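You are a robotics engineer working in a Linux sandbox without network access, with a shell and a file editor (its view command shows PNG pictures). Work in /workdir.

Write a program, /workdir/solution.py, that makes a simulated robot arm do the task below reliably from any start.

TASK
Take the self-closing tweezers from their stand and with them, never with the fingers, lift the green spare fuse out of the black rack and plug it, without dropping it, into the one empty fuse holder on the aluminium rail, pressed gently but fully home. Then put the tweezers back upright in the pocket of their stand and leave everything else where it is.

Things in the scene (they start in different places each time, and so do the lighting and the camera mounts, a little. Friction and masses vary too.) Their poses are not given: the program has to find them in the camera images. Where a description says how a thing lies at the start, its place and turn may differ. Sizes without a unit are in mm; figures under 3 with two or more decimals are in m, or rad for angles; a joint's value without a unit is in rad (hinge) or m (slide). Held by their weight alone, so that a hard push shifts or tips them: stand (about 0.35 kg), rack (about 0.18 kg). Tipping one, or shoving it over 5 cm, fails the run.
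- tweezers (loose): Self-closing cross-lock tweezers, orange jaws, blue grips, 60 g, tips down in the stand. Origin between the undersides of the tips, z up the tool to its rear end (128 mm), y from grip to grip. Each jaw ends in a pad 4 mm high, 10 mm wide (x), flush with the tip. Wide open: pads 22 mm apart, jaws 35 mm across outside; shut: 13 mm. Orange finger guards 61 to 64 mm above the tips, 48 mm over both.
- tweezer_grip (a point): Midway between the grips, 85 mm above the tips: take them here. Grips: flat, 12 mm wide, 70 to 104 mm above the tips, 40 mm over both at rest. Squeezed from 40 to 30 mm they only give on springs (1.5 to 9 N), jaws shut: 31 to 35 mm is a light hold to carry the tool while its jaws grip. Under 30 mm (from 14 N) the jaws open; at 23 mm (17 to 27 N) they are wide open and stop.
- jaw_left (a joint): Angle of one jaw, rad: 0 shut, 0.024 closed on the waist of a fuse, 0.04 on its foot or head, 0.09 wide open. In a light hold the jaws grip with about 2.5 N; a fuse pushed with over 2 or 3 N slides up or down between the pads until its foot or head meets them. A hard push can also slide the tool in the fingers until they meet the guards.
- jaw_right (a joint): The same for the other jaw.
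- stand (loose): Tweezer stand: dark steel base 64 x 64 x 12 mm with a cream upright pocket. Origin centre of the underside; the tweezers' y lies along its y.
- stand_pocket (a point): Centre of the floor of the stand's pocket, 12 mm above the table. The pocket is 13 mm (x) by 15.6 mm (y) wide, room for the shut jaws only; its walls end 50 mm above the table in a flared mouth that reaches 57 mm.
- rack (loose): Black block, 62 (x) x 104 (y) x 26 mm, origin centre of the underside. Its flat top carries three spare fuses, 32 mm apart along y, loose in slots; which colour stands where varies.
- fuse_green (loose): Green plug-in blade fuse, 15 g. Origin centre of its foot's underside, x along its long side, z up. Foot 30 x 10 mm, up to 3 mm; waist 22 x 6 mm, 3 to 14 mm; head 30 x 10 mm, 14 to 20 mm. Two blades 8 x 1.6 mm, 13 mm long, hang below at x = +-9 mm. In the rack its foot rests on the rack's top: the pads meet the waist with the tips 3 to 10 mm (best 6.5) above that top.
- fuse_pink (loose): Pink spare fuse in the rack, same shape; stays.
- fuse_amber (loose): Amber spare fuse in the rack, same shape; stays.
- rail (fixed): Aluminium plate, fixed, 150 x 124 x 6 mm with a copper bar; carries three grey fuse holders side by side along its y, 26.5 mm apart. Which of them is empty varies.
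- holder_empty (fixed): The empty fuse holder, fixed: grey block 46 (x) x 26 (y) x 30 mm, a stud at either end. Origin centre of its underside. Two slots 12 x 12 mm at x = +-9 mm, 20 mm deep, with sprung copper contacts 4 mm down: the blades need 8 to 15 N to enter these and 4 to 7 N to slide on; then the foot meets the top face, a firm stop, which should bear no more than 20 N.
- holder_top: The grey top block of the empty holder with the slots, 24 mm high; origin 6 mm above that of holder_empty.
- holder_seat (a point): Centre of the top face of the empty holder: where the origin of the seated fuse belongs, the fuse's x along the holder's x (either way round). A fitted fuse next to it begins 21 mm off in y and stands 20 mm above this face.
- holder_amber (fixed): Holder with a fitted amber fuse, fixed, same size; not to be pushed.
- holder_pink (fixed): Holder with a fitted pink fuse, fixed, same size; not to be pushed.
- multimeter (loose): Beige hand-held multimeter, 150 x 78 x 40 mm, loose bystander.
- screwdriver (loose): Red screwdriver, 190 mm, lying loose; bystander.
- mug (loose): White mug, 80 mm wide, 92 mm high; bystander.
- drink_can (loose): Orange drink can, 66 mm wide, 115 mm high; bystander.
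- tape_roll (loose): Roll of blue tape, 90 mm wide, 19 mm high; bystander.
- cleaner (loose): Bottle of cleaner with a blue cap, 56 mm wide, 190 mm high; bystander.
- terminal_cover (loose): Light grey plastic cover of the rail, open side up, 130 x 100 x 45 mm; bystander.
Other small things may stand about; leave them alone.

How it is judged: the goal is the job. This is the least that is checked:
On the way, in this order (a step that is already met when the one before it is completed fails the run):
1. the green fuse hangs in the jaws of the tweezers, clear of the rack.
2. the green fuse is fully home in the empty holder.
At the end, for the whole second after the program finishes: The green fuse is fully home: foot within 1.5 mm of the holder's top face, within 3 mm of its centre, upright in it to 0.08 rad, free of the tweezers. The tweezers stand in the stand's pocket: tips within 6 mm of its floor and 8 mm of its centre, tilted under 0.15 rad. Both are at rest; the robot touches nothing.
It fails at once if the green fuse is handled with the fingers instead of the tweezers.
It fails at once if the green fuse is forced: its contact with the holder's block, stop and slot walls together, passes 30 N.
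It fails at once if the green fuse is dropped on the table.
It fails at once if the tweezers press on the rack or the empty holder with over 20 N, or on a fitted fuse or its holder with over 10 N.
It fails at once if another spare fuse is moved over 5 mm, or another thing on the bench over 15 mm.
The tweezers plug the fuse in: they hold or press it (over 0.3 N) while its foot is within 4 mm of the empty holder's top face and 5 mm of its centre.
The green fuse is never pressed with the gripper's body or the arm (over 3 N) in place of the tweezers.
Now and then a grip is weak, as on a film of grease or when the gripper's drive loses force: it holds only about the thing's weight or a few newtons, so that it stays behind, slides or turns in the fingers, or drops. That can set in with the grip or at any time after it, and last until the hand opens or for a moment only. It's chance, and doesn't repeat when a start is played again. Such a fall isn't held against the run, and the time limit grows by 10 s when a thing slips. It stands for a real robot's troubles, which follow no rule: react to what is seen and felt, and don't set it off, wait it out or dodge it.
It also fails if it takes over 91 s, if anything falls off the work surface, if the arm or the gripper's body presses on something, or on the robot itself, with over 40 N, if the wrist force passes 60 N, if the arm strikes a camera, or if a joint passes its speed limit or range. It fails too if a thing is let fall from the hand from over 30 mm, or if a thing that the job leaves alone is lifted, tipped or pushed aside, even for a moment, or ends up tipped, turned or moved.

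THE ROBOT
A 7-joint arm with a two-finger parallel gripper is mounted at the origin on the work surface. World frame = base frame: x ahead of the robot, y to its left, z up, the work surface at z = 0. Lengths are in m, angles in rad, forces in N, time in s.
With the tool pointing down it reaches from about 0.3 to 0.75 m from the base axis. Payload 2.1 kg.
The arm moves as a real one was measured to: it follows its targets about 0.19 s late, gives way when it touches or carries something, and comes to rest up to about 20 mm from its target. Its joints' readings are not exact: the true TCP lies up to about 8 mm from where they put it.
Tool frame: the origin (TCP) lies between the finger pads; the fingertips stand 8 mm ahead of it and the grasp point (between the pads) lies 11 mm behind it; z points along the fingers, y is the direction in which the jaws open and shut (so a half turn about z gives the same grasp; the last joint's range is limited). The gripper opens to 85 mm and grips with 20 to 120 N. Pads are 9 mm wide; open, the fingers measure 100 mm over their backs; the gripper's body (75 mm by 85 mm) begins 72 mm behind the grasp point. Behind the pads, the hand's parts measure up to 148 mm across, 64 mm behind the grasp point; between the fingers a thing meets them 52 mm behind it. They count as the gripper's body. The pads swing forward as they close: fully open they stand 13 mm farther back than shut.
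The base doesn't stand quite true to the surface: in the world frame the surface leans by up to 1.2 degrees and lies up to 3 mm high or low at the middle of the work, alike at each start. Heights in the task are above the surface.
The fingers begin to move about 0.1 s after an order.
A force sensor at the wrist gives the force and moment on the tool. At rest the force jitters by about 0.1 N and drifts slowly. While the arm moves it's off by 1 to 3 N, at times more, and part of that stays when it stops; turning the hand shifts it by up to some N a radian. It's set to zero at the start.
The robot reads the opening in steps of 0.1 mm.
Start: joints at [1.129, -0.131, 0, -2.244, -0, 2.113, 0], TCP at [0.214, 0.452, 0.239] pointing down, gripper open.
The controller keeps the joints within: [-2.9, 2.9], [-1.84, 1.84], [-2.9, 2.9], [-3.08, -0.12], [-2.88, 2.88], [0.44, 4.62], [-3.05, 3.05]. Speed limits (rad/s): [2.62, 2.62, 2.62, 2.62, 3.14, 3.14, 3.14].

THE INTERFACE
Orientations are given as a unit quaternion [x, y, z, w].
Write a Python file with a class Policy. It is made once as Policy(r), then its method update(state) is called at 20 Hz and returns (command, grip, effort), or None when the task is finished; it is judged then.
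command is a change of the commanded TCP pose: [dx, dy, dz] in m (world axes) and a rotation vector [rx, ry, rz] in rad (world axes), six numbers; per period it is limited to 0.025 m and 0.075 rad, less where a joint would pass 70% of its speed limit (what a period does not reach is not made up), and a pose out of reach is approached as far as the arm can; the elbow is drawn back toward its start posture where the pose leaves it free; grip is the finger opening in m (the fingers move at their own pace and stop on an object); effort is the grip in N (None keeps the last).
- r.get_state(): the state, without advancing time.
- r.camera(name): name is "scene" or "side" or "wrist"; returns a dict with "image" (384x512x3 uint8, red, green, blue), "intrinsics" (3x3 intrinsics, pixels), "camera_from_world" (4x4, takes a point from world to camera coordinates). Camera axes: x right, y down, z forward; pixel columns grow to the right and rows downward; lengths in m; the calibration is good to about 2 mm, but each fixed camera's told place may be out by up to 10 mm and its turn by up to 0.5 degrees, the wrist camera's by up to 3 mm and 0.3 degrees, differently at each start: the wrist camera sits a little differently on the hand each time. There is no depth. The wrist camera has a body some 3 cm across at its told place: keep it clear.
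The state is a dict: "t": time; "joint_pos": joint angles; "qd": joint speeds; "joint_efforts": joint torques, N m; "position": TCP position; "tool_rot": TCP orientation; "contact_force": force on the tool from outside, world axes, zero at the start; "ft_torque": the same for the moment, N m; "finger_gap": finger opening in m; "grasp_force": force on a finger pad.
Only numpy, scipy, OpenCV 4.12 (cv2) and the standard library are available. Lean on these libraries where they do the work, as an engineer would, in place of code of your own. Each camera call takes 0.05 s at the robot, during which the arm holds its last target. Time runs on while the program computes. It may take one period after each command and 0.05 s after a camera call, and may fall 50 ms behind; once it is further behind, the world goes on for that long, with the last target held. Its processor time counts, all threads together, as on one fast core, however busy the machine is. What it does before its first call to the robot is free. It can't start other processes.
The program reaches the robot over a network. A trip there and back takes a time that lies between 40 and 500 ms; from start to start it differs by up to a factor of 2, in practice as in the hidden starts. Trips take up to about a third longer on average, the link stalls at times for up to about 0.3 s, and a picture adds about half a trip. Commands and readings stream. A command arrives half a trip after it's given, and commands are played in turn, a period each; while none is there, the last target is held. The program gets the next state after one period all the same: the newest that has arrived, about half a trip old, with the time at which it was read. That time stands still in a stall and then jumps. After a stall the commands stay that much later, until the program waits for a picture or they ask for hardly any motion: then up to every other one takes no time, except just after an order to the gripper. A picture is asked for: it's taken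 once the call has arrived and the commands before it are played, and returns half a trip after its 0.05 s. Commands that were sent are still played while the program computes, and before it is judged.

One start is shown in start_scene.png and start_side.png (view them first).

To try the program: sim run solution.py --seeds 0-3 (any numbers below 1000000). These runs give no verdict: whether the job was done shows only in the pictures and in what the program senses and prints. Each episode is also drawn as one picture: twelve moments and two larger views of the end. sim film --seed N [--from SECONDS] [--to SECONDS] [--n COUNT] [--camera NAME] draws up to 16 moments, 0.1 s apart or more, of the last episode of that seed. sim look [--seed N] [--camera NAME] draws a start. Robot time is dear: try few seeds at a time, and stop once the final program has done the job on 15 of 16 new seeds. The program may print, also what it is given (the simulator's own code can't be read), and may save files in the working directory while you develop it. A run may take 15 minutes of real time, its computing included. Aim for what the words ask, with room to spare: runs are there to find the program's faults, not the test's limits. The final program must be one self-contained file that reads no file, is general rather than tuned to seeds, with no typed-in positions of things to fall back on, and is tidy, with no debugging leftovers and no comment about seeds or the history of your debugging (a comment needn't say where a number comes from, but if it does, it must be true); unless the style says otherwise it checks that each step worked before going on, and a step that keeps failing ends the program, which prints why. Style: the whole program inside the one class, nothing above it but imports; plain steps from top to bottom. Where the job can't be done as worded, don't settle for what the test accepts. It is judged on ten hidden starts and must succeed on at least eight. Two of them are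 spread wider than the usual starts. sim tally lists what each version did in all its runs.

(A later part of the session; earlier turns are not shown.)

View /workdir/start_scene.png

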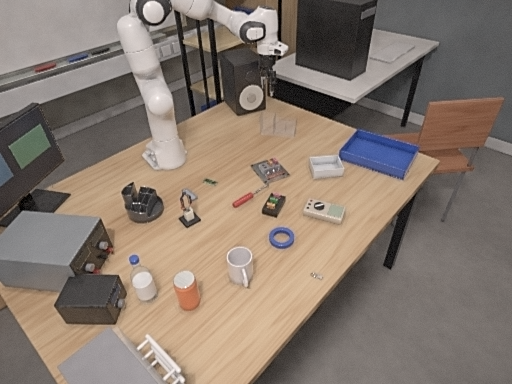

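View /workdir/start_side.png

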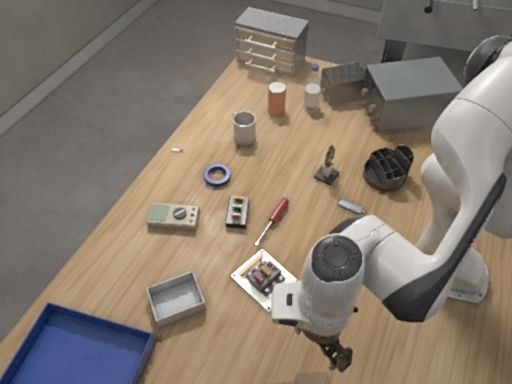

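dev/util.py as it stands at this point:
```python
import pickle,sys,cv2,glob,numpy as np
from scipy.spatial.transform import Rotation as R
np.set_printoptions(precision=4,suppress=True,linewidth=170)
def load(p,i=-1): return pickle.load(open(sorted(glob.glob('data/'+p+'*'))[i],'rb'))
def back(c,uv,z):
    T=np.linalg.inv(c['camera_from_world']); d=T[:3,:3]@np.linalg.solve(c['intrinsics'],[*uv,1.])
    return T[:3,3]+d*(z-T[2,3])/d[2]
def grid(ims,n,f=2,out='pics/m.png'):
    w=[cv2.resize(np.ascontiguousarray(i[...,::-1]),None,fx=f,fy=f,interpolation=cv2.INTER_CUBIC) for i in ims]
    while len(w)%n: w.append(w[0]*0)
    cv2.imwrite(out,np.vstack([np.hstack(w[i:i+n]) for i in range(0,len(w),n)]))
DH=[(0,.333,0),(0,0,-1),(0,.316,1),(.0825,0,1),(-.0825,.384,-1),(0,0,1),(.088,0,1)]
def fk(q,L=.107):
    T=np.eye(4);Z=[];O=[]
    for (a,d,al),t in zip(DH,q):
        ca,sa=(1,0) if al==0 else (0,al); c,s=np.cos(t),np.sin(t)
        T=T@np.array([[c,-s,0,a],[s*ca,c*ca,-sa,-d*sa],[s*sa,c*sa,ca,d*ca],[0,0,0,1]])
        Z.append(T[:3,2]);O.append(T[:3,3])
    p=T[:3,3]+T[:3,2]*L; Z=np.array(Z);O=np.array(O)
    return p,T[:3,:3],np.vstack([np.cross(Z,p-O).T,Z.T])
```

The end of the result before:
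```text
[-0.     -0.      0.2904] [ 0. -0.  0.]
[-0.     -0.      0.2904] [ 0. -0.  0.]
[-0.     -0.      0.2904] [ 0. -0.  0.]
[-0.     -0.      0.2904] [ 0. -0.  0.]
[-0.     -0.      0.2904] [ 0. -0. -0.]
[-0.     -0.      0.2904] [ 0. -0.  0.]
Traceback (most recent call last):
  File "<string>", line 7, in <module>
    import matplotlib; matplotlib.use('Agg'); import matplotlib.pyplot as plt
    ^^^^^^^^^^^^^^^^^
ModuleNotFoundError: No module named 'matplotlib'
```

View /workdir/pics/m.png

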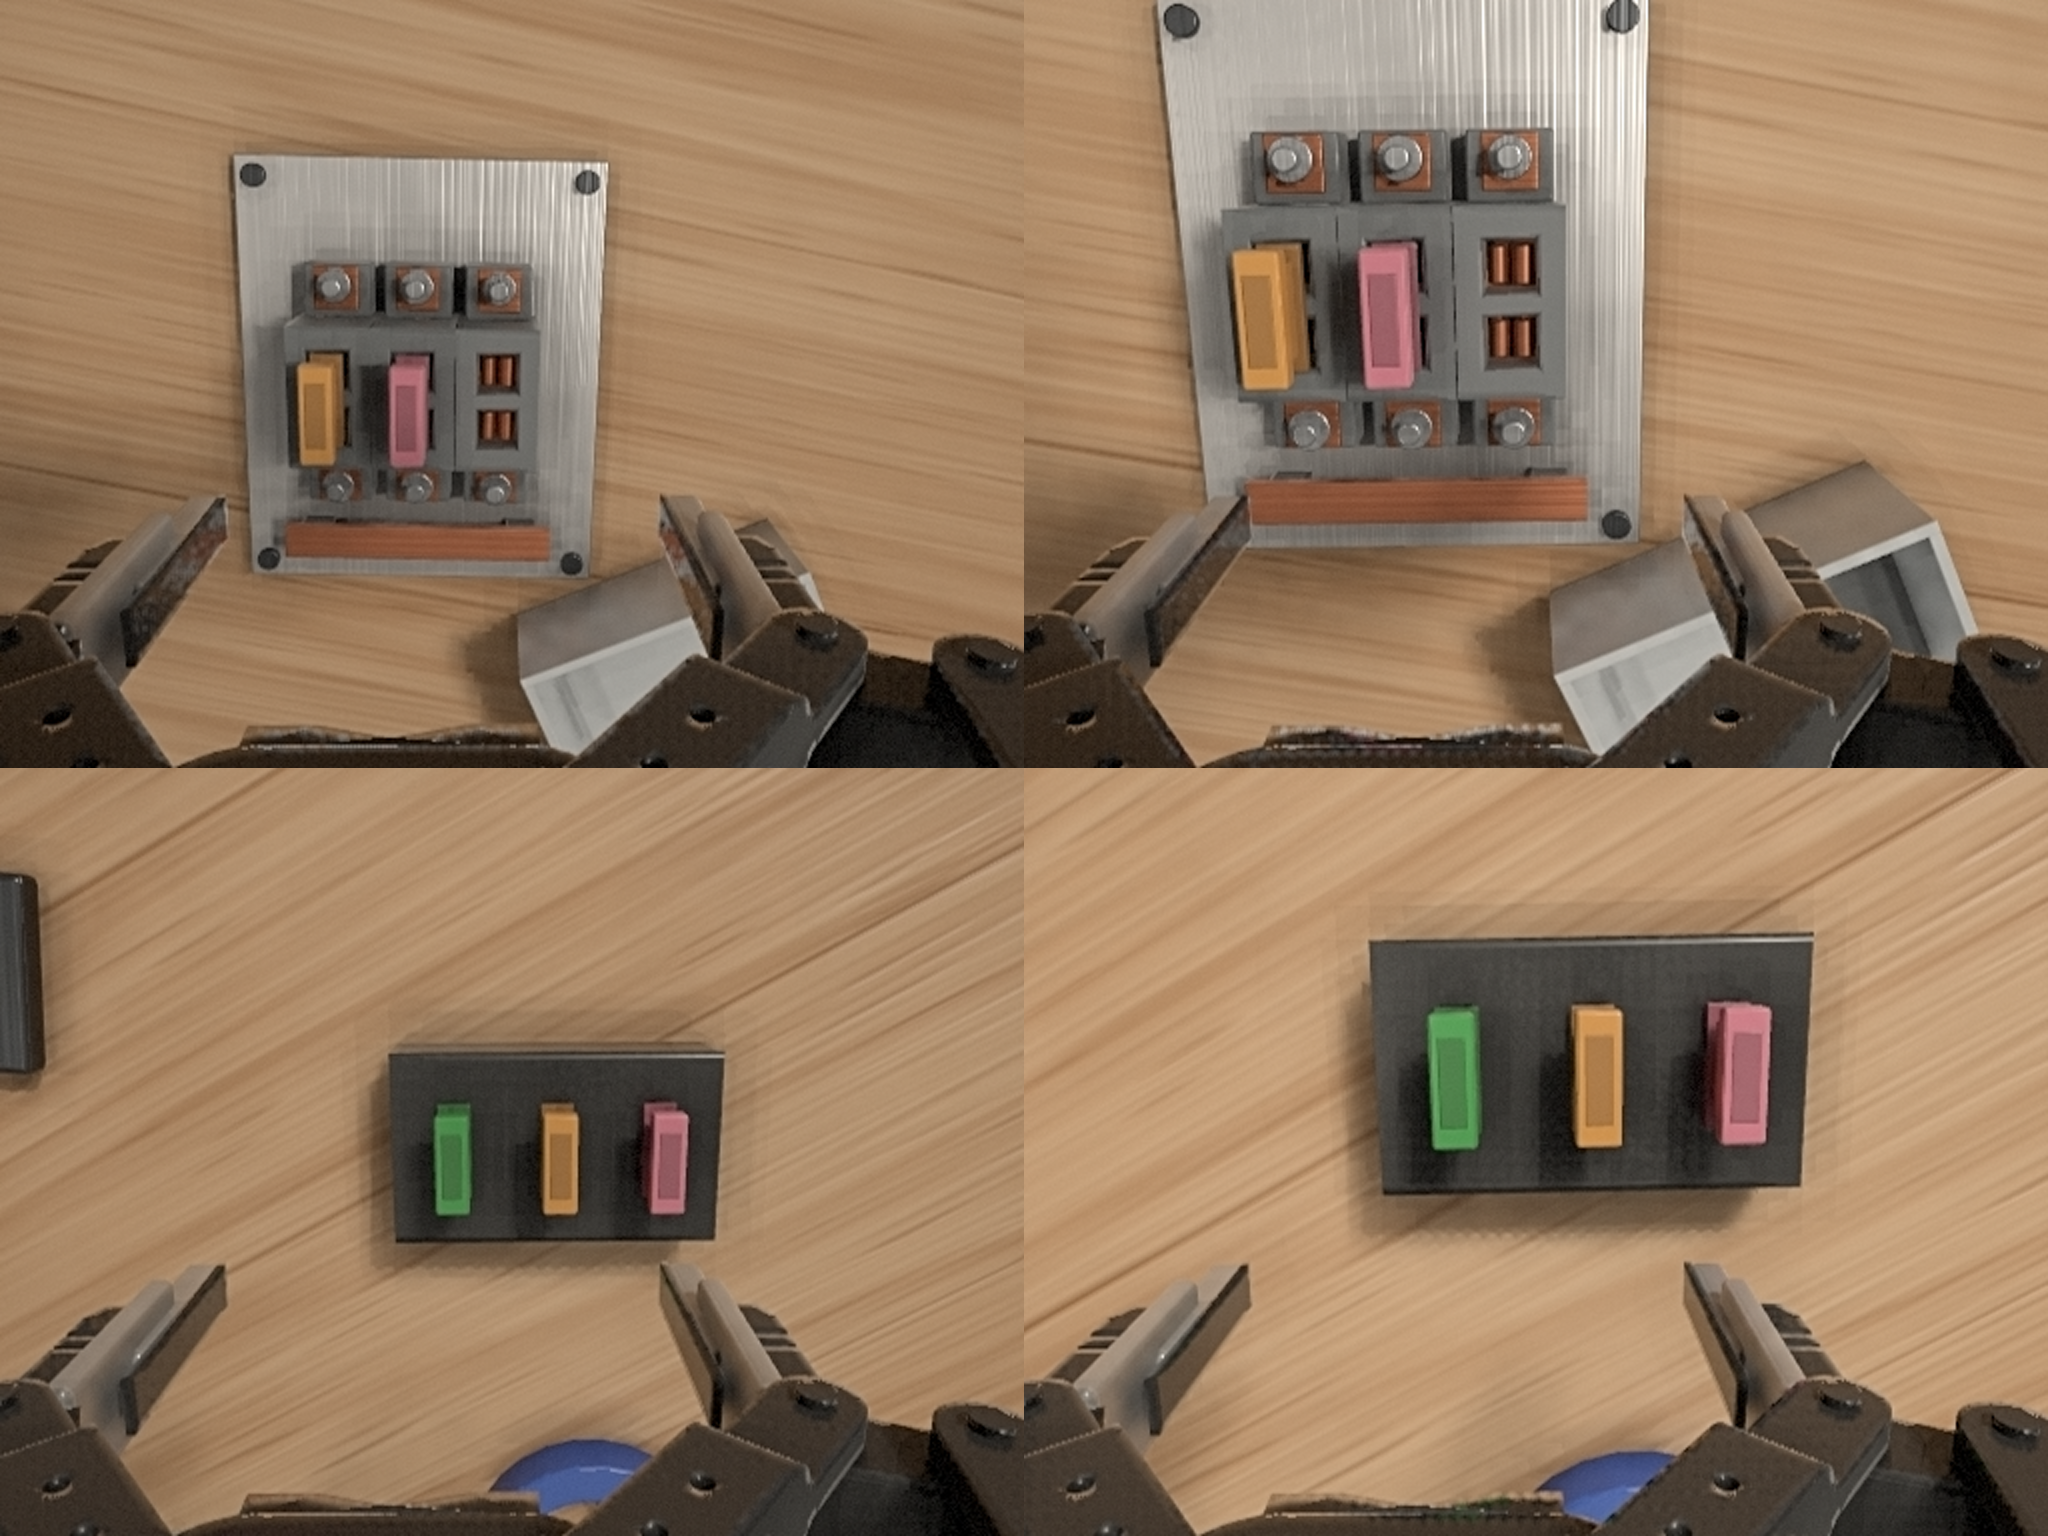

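```bash
cd /workdir; cat >> dev/util.py <<'E'
def plot(cells,n,w=600,h=170,out='pics/p.png'):
    ims=[]
    for name,t,ys in cells:
        im=np.full((h,w,3),255,np.uint8); ys=np.array(ys,float).reshape(len(t),-1); t=np.array(t)
        lo,hi=np.nanmin(ys),np.nanmax(ys)+1e-9
        X=(t-t[0])/(t[-1]-t[0])*(w-1)
        st=1 if t[-1]-t[0]<15 else 5
        for k in range(int(t[0])//st*st+st,int(t[-1])+1,st):
            x=int((k-t[0])/(t[-1]-t[0])*(w-1)); cv2.line(im,(x,0),(x,h),(225,)*3); cv2.putText(im,str(k),(x,h-3),0,.35,(0,0,0))
        y0=int(h-8-(0-lo)/(hi-lo)*(h-24)) if lo<0<hi else -5; cv2.line(im,(0,y0),(w,y0),(180,)*3)
        for y,c in zip(ys.T,[(0,0,220),(0,150,0),(220,0,0),(0,0,0),(200,0,200)]):
            cv2.polylines(im,[np.c_[X,h-8-(y-lo)/(hi-lo)*(h-24)].astype(np.int32)],False,c)
        cv2.putText(im,'%s [%.4g, %.4g]'%(name,lo,hi),(3,12),0,.45,(0,0,0)); cv2.rectangle(im,(0,0),(w-1,h-1),(0,0,0)); ims.append(im)
    while len(ims)%n: ims.append(ims[0]*0)
    cv2.imwrite(out,np.vstack([np.hstack(ims[i:i+n]) for i in range(0,len(ims),n)]))
E
python3 -c "
import sys;sys.path.insert(0,'dev')
from util import *
log,p=load('p2')
L=[s for s in log if s['t']>20]
t=[s['t'] for s in L]
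dq=[]
for s in L:
  P,M,J=fk(s['joint_pos'],.2904)
  dq.append(np.linalg.pinv(J)@np.r_[s['cp']-s['position'],(R.from_quat(s['cq'])*R.from_quat(s['tool_rot']).inv()).as_rotvec()])
dq=np.array(dq);C=[]
for j in range(7):
  C+=[('q%d'%j,t,[s['joint_pos'][j] for s in L]),('tau',t,[s['joint_efforts'][j] for s in L]),('dq',t,dq[:,j])]
plot(C,3)
"
```

View /workdir/pics/p.png

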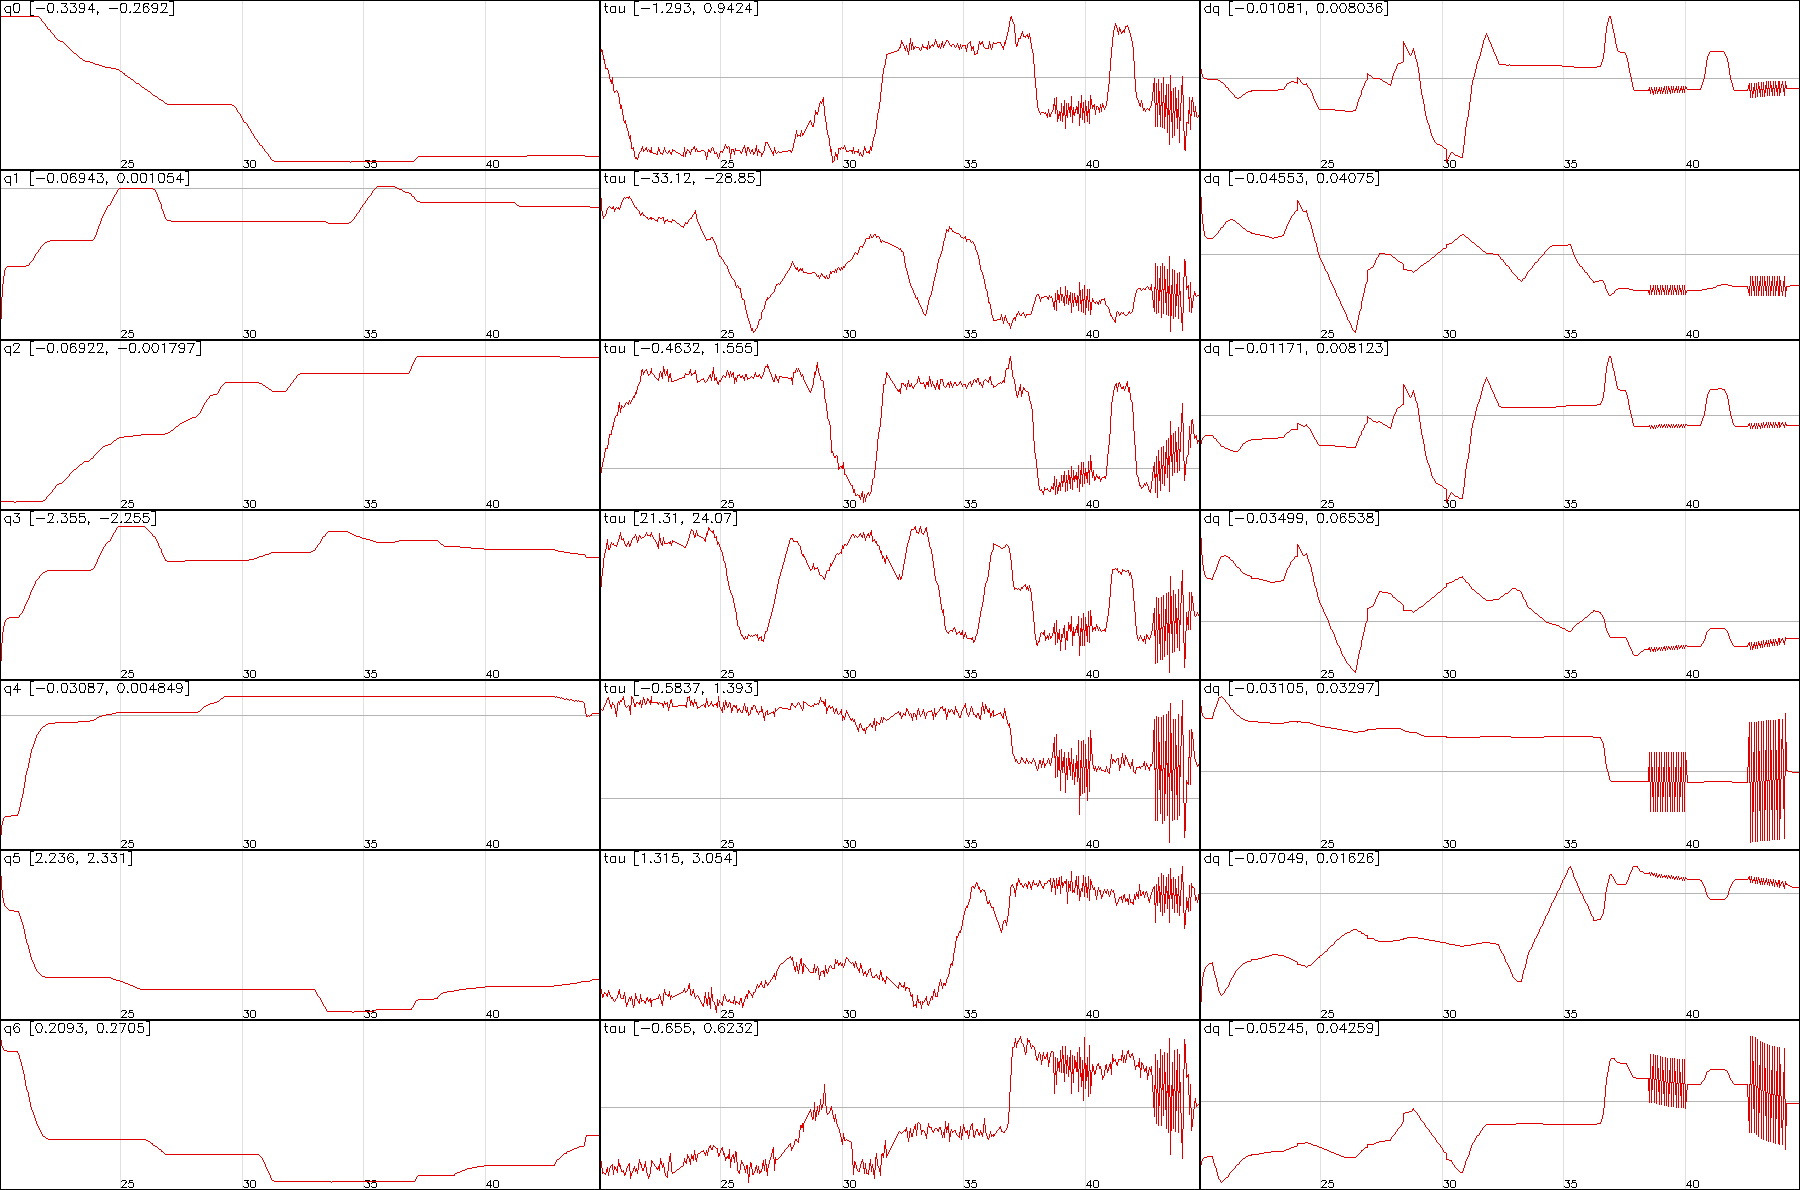

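```bash
cd /workdir; cat > dev/id.py <<'E'
import sys;sys.path.insert(0,'dev')
from util import *
from scipy.optimize import least_squares
log,p=load('p2')
L=[s for s in log if 20.5<s['t']<38.4]
t=np.array([s['t'] for s in L]); q=np.array([s['joint_pos'] for s in L]); tau=np.array([s['joint_efforts'] for s in L]); qd=np.array([s['qd'] for s in L])
cp=np.array([s['cp'] for s in L]); cq=R.from_quat([s['cq'] for s in L]); P=np.array([s['position'] for s in L]); Q=R.from_quat([s['tool_rot'] for s in L])
Jt=np.array([fk(x,.2904)[2] for x in q]); Jp=np.linalg.pinv(Jt); N=np.array([np.linalg.svd(j)[2][-1] for j in Jt])
ok=np.r_[False,(abs(np.diff(t)-.05)<.02)]; ok=np.convolve(~ok,np.ones(12),'full')[:len(t)]==0
for lag in (2,3,4,5):
  i=np.arange(8,len(t)); i=i[ok[i]&(abs(qd[i]).max(1)<.03)]
  e=np.c_[cp[i-lag]-P[i],(cq[i-lag]*Q[i].inv()).as_rotvec()]; dq=np.einsum('nij,nj->ni',Jp[i],e)
  for Lf in (.107,.2904):
    J=np.array([fk(x,Lf)[2] for x in q[i]])
    def res(x):
        K=np.einsum('nki,k,nkj->nij',J,np.repeat(x[:2],3),J)+np.diag(x[2:9])
        r=tau[i]-np.einsum('nij,nj->ni',K,dq)+qd[i]*x[9:16]
        r=r[:,[1,3,5]]; A=np.c_[np.ones(len(i)),q[i][:,[1,3,5]]]
        return np.r_[(r-A@np.linalg.lstsq(A,r,rcond=None)[0]).ravel(),1e-3*(x[2:]-x0[2:])]
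    x0=np.array([750,15,40,30,50,25,35,25,10,4,6,5,5,3,2,1.])
    s=least_squares(res,x0); print(lag,Lf,s.x.round(1),s.fun.std(),res(x0).std())
for j in range(7):
  A=tau[:,j]; print(j,np.median(A[qd[:,j]>.004]),np.median(A[qd[:,j]<-.004]))
E
python3 dev/id.py
```

```text
2 0.107 [276.3  13.7  40.   41.8  50.   29.1  35.   22.9  10.    4.    8.3   5.    9.6   3.    3.9   1. ] 0.11175468717997392 0.5832941904615249
2 0.2904 [219.5   1.8  40.   58.8  50.   26.2  35.   24.4  10.    4.    6.9   5.    7.1   3.    3.5   1. ] 0.13974498608377575 0.7618873077067863
3 0.107 [306.3  12.1  40.   39.9  50.   28.2  35.   24.7  10.    4.    9.4   5.    9.6   3.    3.6   1. ] 0.08865065989674069 0.5257876697893663
3 0.2904 [239.6  -0.8  40.   58.8  50.   24.8  35.   26.3  10.    4.    7.6   5.    6.7   3.    3.2   1. ] 0.1283486875904698 0.7136930207174514
4 0.107 [338.8  10.2  40.   37.7  50.   26.7  35.   26.5  10.    4.    9.7   5.    8.5   3.    3.1   1. ] 0.07268887317535987 0.46703873856212197
4 0.2904 [259.4  -3.7  40.   58.6  50.   22.8  35.   28.3  10.    4.    7.    5.    5.2   3.    2.6   1. ] 0.12588421559423899 0.6664766366044585
5 0.107 [371.6   8.   40.   35.1  50.   24.5  35.   28.5  10.    4.    8.3   5.    5.7   3.    2.    1. ] 0.07459656765587185 0.4111092527369948
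5 0.2904 [276.7  -6.6  40.   57.9  50.   20.4  35.   30.4  10.    4.    4.8   5.    2.2   3.    1.5   1. ] 0.13543284981031278 0.6232639003625507
0 0.5850311637124492 -1.1265732956748735
1 -30.2055329568215 -32.652201988585546
2 1.2797046937262995 -0.3674660333658965
3 23.88902537814325 22.007517624688802
4 1.3081370342218954 nan
5 2.8270206394037807 1.451132345370213
6 0.5731869472258497 -0.5434685430718008
numpy/_core/fromnumeric.py:3860: RuntimeWarning: Mean of empty slice.
  return _methods._mean(a, axis=axis, dtype=dtype,
numpy/_core/_methods.py:144: RuntimeWarning: invalid value encountered in scalar divide
  ret = ret.dtype.type(ret / rcount)
```

```bash
cd /workdir; cat > dev/arm.py <<'E'
import sys;sys.path.insert(0,'dev')
from util import *
KQ=np.array([40,30,50,25,35,25,10.]);DQ=np.array([4,6,5,5,3,2,1.]);KX=np.repeat([400,15.],3);DX=np.repeat([37,2.],3)
Q0=np.array([1.129,-.131,0,-2.244,0,2.113,0])
def mass(q):
    T=np.eye(4);Z=[];O=[];M=np.eye(7)*.1
    ms=[4.97,.65,3.23,3.59,1.23,1.67,2.0];cs=[[0,0,-.05],[0,-.03,0],[.03,.04,-.07],[-.05,.1,.03],[0,.04,-.04],[.06,-.01,-.01],[0,0,.14]];Is=[.02,.02,.03,.025,.025,.004,.012]
    for k,((a,d,al),t) in enumerate(zip(DH,q)):
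        ca,sa=(1,0) if al==0 else (0,al); c,s=np.cos(t),np.sin(t)
        T=T@np.array([[c,-s,0,a],[s*ca,c*ca,-sa,-d*sa],[s*sa,c*sa,ca,d*ca],[0,0,0,1]])
        Z.append(T[:3,2]);O.append(T[:3,3]); p=T[:3,:3]@cs[k]+T[:3,3]
        Jv=np.cross(Z,p-np.array(O)).T; Jw=np.array(Z).T
        M[:k+1,:k+1]+=ms[k]*Jv.T@Jv+Is[k]*Jw.T@Jw
    return M
class Arm:
    def __init__(s,q,F,bias,delay=3):
        s.q=q.copy();s.qc=q.copy();s.v=np.zeros(7);s.F=F;s.bias=bias;s.queue=[np.zeros(6)]*delay;s.t=0;s.f=np.zeros(7)
        s.p,s.R,_=fk(q,.2904)
    def state(s):
        p,M,J=fk(s.q,.2904); return dict(t=s.t,position=p,tool_rot=R.from_matrix(M).as_quat(),joint_pos=s.q.copy(),qd=s.v.copy(),contact_force=np.zeros(3))
    def step(s,c):
        s.queue=s.queue+[c]; c=s.queue.pop(0)
        s.p=s.p+c[:3]; s.R=R.from_rotvec(c[3:]).as_matrix()@s.R; old=s.qc.copy()
        for it in range(3):
            p,M,J=fk(s.qc,.2904); Jp=np.linalg.pinv(J)
            s.qc=s.qc+Jp@np.r_[s.p-p,R.from_matrix(s.R@M.T).as_rotvec()]+(it==0)*.02*(np.eye(7)-Jp@J)@((Q0-s.qc)*[0,0,2,0,0,0,0])
        J=fk(s.q,.107)[2]; K=J.T*KX@J+np.diag(KQ); D=J.T*DX@J+np.diag(DQ); M=mass(s.q); n=5;h=.05/n
        A=np.linalg.inv(M+h*D)
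        for k in range(n):
            qt=old+(s.qc-old)*(k+1)/n
            v=A@(M@s.v+h*(K@(qt-s.q)+s.bias+s.f))
            for it in range(8):
                for j in range(7):
                    f=min(max(s.f[j]-v[j]/(h*A[j,j]),-s.F[j]),s.F[j]); v+=h*A[:,j]*(f-s.f[j]); s.f[j]=f
            s.v=v; s.q=s.q+h*v
        s.t+=.05
if __name__=='__main__':
    log,p=load('p2')
    for F in ([.9,1.1,.8,1.,.7,.7,.55],[1.1,1.1,1.,1.,.8,.7,.55]):
      a=Arm(log[0]['joint_pos']*0+Q0,np.array(F),np.array([0,.9,0,-.6,0,0,0.])*1,1); a.p=log[0]['cp']; out=[];ts=[]
      for i in range(1,len(log)):
        c=np.r_[log[i]['cp']-log[i-1]['cp'],(R.from_quat(log[i]['cq'])*R.from_quat(log[i-1]['cq']).inv()).as_rotvec()]
        out.append(a.state()); a.step(c)
      out.append(a.state())
    i=[k for k in range(len(log)) if log[k]['tag']]
    C=[('p%d'%j,np.array(i)*.05,[[log[k]['position'][j],out[k]['position'][j],log[k]['cp'][j]] for k in i]) for j in range(3)]
    C+=[('q%d'%j,np.array(i)*.05,[[log[k]['joint_pos'][j],out[k]['joint_pos'][j]] for k in i]) for j in range(7)]
    plot(C,2,800,220)
E
python3 dev/arm.py
```

View /workdir/pics/p.png

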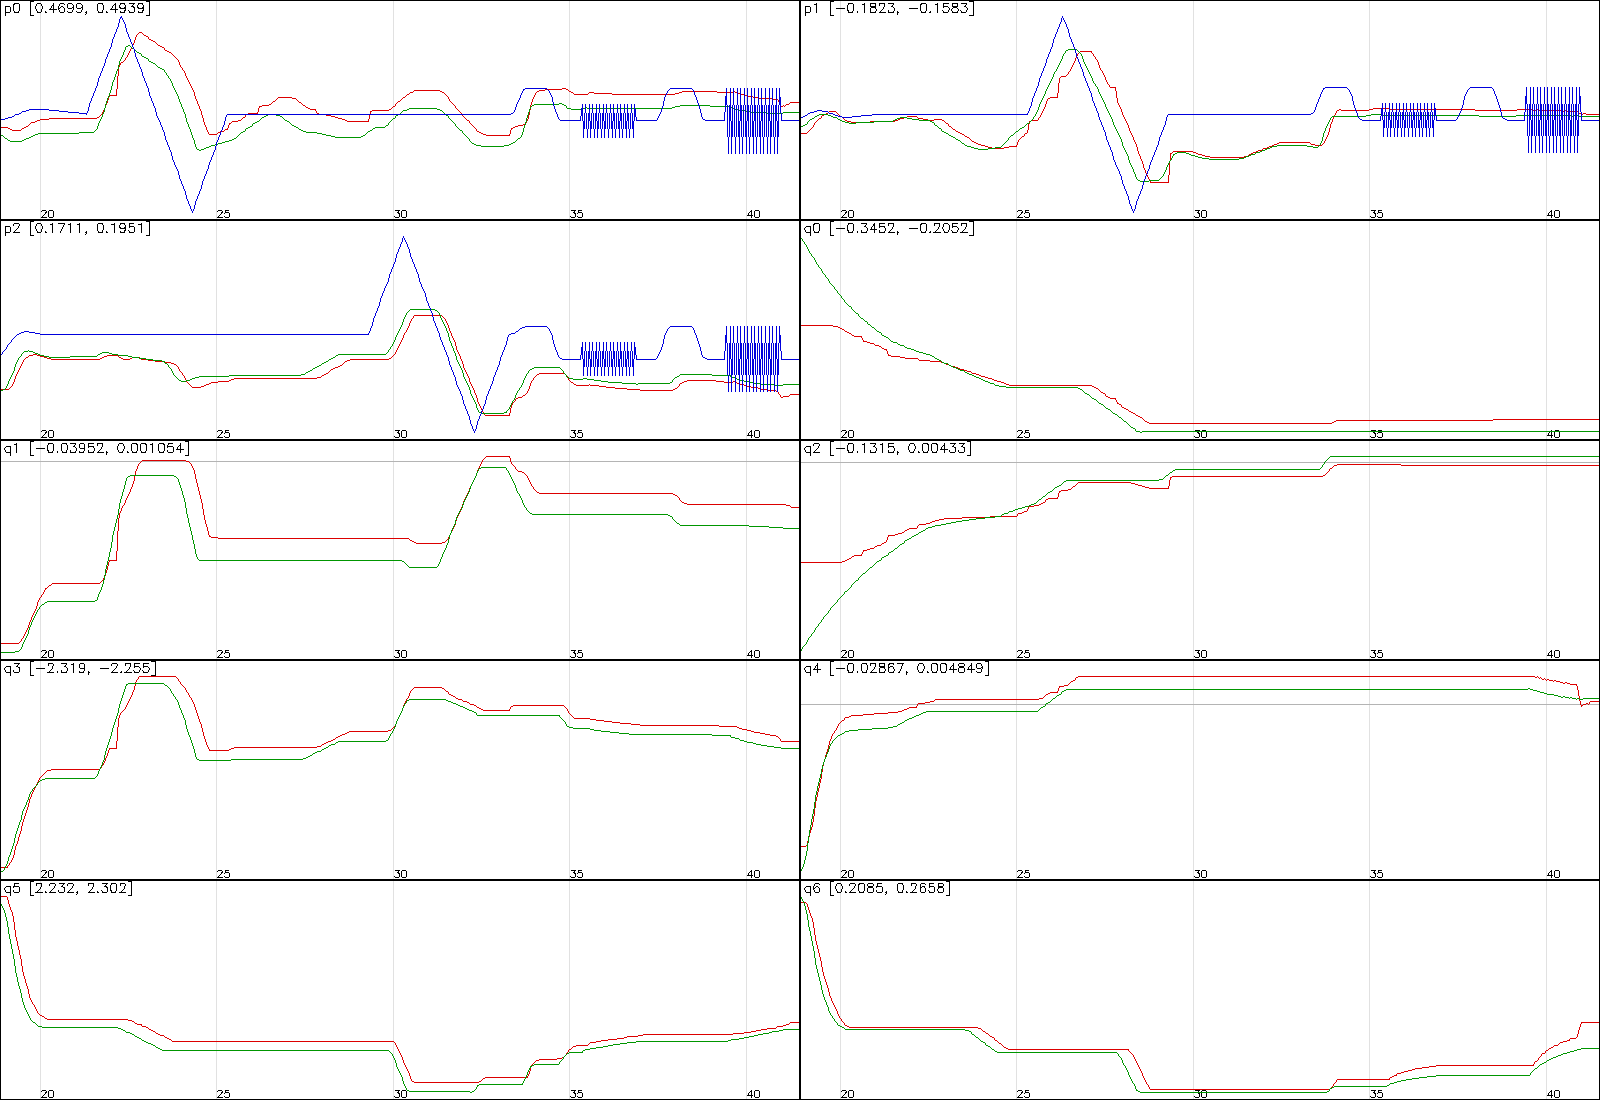

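```bash
cd /workdir; cat > dev/tune.py <<'E'
import os; os.environ['OMP_NUM_THREADS']='1'; os.environ['OPENBLAS_NUM_THREADS']='1'
from arm import *
from multiprocessing import Pool
F0=np.array([1.05,1.1,1.,1.,.8,.7,.55]); TIP=.074
def ik(p,M):
    q=np.array([np.arctan2(p[1],p[0]),0,0,-2.2,0,2.2,0])
    for i in range(30):
        P,m,J=fk(q,.2904); q+=.6*np.linalg.pinv(J)@np.r_[p-P,R.from_matrix(M@m.T).as_rotvec()]
    return q
def down(y): return R.from_euler('z',y)*R.from_euler('x',np.pi)
def trial(a):
    (al,eps,ki,lag,kp,wr),seed=a
    g=np.random.default_rng(seed)
    p0=np.array([g.uniform(.42,.65),g.uniform(-.25,.3),.2]); p1=np.array([g.uniform(.42,.66),g.uniform(-.25,.3),.07]); y0,y1=g.uniform(-.6,.6,2)
    A=Arm(ik(p0+[0,0,TIP],down(y0).as_matrix()),F0*g.uniform(.85,1.15,7),np.array([0,1.3,0,-.6,0,0,0])+g.normal(0,.1,7),g.integers(3,8))
    d=np.r_[g.normal(0,.0015,2),0]
    ref=[];sm=lambda n:(lambda u:u*u*(3-2*u))(np.arange(1,n+1)/n)
    for u in sm(34): ref.append((p0+(p1-p0)*u,y0+(y1-y0)*u))
    ref+=[ref[-1]]*24; n1=len(ref)
    for u in sm(6): ref.append((p1+d*u,y1))
    ref+=[ref[-1]]*14; n2=len(ref)
    for u in sm(26): ref.append((p1+d+[0,0,-.03*u],y1))
    ref+=[ref[-1]]*24
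    cp=A.p.copy();cq=R.from_matrix(A.R);I=np.zeros(6);E=[];s=np.zeros(7)
    for k,(p,y) in enumerate(ref):
        st=A.state();Q=R.from_quat(st['tool_rot']);P=st['position']+Q.apply([0,0,TIP])
        pl,yl=ref[max(0,k-lag)]; e=np.r_[pl-P,(down(yl)*Q.inv()).as_rotvec()]
        E.append(np.r_[p-P,e[3:]])
        J=fk(st['joint_pos'],.2904+TIP)[2];Jf=fk(st['joint_pos'],.107)[2];K=Jf.T*KX@Jf+np.diag(KQ);Jp=np.linalg.pinv(J)
        togo=np.r_[p-pl,0,0,y-yl]; v=np.linalg.norm(togo[:3])
        w=1/(1+(v/.015)**2)
        ew=e*np.repeat([1,wr],3)
        s+=.5*(np.clip(Jp@(togo+ew)/eps,-1,1)-s)
        I+=ki*.05*w*np.clip(e,-np.repeat([.004,.02],3),np.repeat([.004,.02],3))
        o=I+kp*w*e+J@np.linalg.solve(K,al*F0*s+[0,-1.2,0,.6,0,0,0])
        tq=R.from_rotvec(o[3:])*down(y); tp=p+o[:3]-tq.apply([0,0,TIP])
        A.step(np.r_[tp-cp,(tq*cq.inv()).as_rotvec()]); cp,cq=tp,tq
    E=np.array(E); n=lambda x:np.linalg.norm(x,axis=-1)
    return [n(E[n1-1,:3]),n(E[n2-1,:2]),n(E[n2+14:,:2]).max(),n(E[-10,:3]),n(E[-1,:3]),n(E[-1,3:])],E
if __name__=='__main__':
  with Pool(4) as P:
    for prm in eval(sys.argv[1]):
        r=P.map(trial,[(prm,s) for s in range(16)]); x=np.array([i[0] for i in r])*1e3
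        print(prm,x.mean(0).round(2),x.max(0).round(2),flush=True)
    plot([('e',np.arange(len(i[1]))[40:]*.05,np.clip(i[1][40:,:3]*1e3,-4,4)) for i in r],4,450,200)
E
time python3 dev/tune.py "[(0,.002,1.5,8,0,1),(.5,.002,1,8,0,1),(.7,.002,1,8,0,1),(.7,.004,1,8,0,1),(.7,.001,1,8,0,1),(.85,.002,.7,8,0,1),(.7,.002,.5,8,0,1),(.7,.002,1.5,8,0,1),(.7,.002,1,8,0,.3),(.7,.002,1,8,.3,1),(.7,.002,1,10,0,1)]"
```

```text
(0, 0.002, 1.5, 8, 0, 1) [4.03 1.25 3.56 3.66 3.42 6.21] [ 6.66  2.43  5.66  5.78  5.8  13.81]
(0.5, 0.002, 1, 8, 0, 1) [2.02 1.6  2.8  2.15 2.09 3.15] [3.88 3.02 3.77 3.47 3.87 6.77]
(0.7, 0.002, 1, 8, 0, 1) [2.74 2.06 2.98 2.09 1.67 2.77] [5.27 3.57 4.93 5.06 3.39 5.28]
(0.7, 0.004, 1, 8, 0, 1) [2.52 1.62 1.96 1.58 1.39 2.8 ] [4.71 2.85 3.17 2.57 2.76 5.51]
(0.7, 0.001, 1, 8, 0, 1) [2.76 2.2  3.29 2.34 2.09 3.15] [5.31 4.34 5.06 4.21 3.38 6.07]
(0.85, 0.002, 0.7, 8, 0, 1) [3.17 2.24 3.31 2.32 1.78 4.24] [ 7.11  4.99  5.45  4.83  4.02 10.27]
(0.7, 0.002, 0.5, 8, 0, 1) [2.54 2.01 2.51 1.73 1.54 3.18] [5.04 3.62 4.55 3.76 3.42 6.77]
(0.7, 0.002, 1.5, 8, 0, 1) [3.09 2.13 3.42 2.36 2.03 2.89] [5.67 3.86 6.21 5.71 4.09 5.52]
(0.7, 0.002, 1, 8, 0, 0.3) [2.86 2.24 3.29 2.04 1.64 4.78] [ 5.33  3.93  5.4   4.37  3.57 10.67]
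(0.7, 0.002, 1, 8, 0.3, 1) [3.22 2.58 4.09 2.74 2.44 4.  ] [ 7.88  6.16  6.34  6.69  5.23 11.45]
(0.7, 0.002, 1, 10, 0, 1) [2.97 1.93 2.86 2.4  1.79 2.99] [6.1  3.48 4.88 4.12 3.24 6.84]

real	0m12.122s
user	0m45.275s
sys	0m0.081s
```

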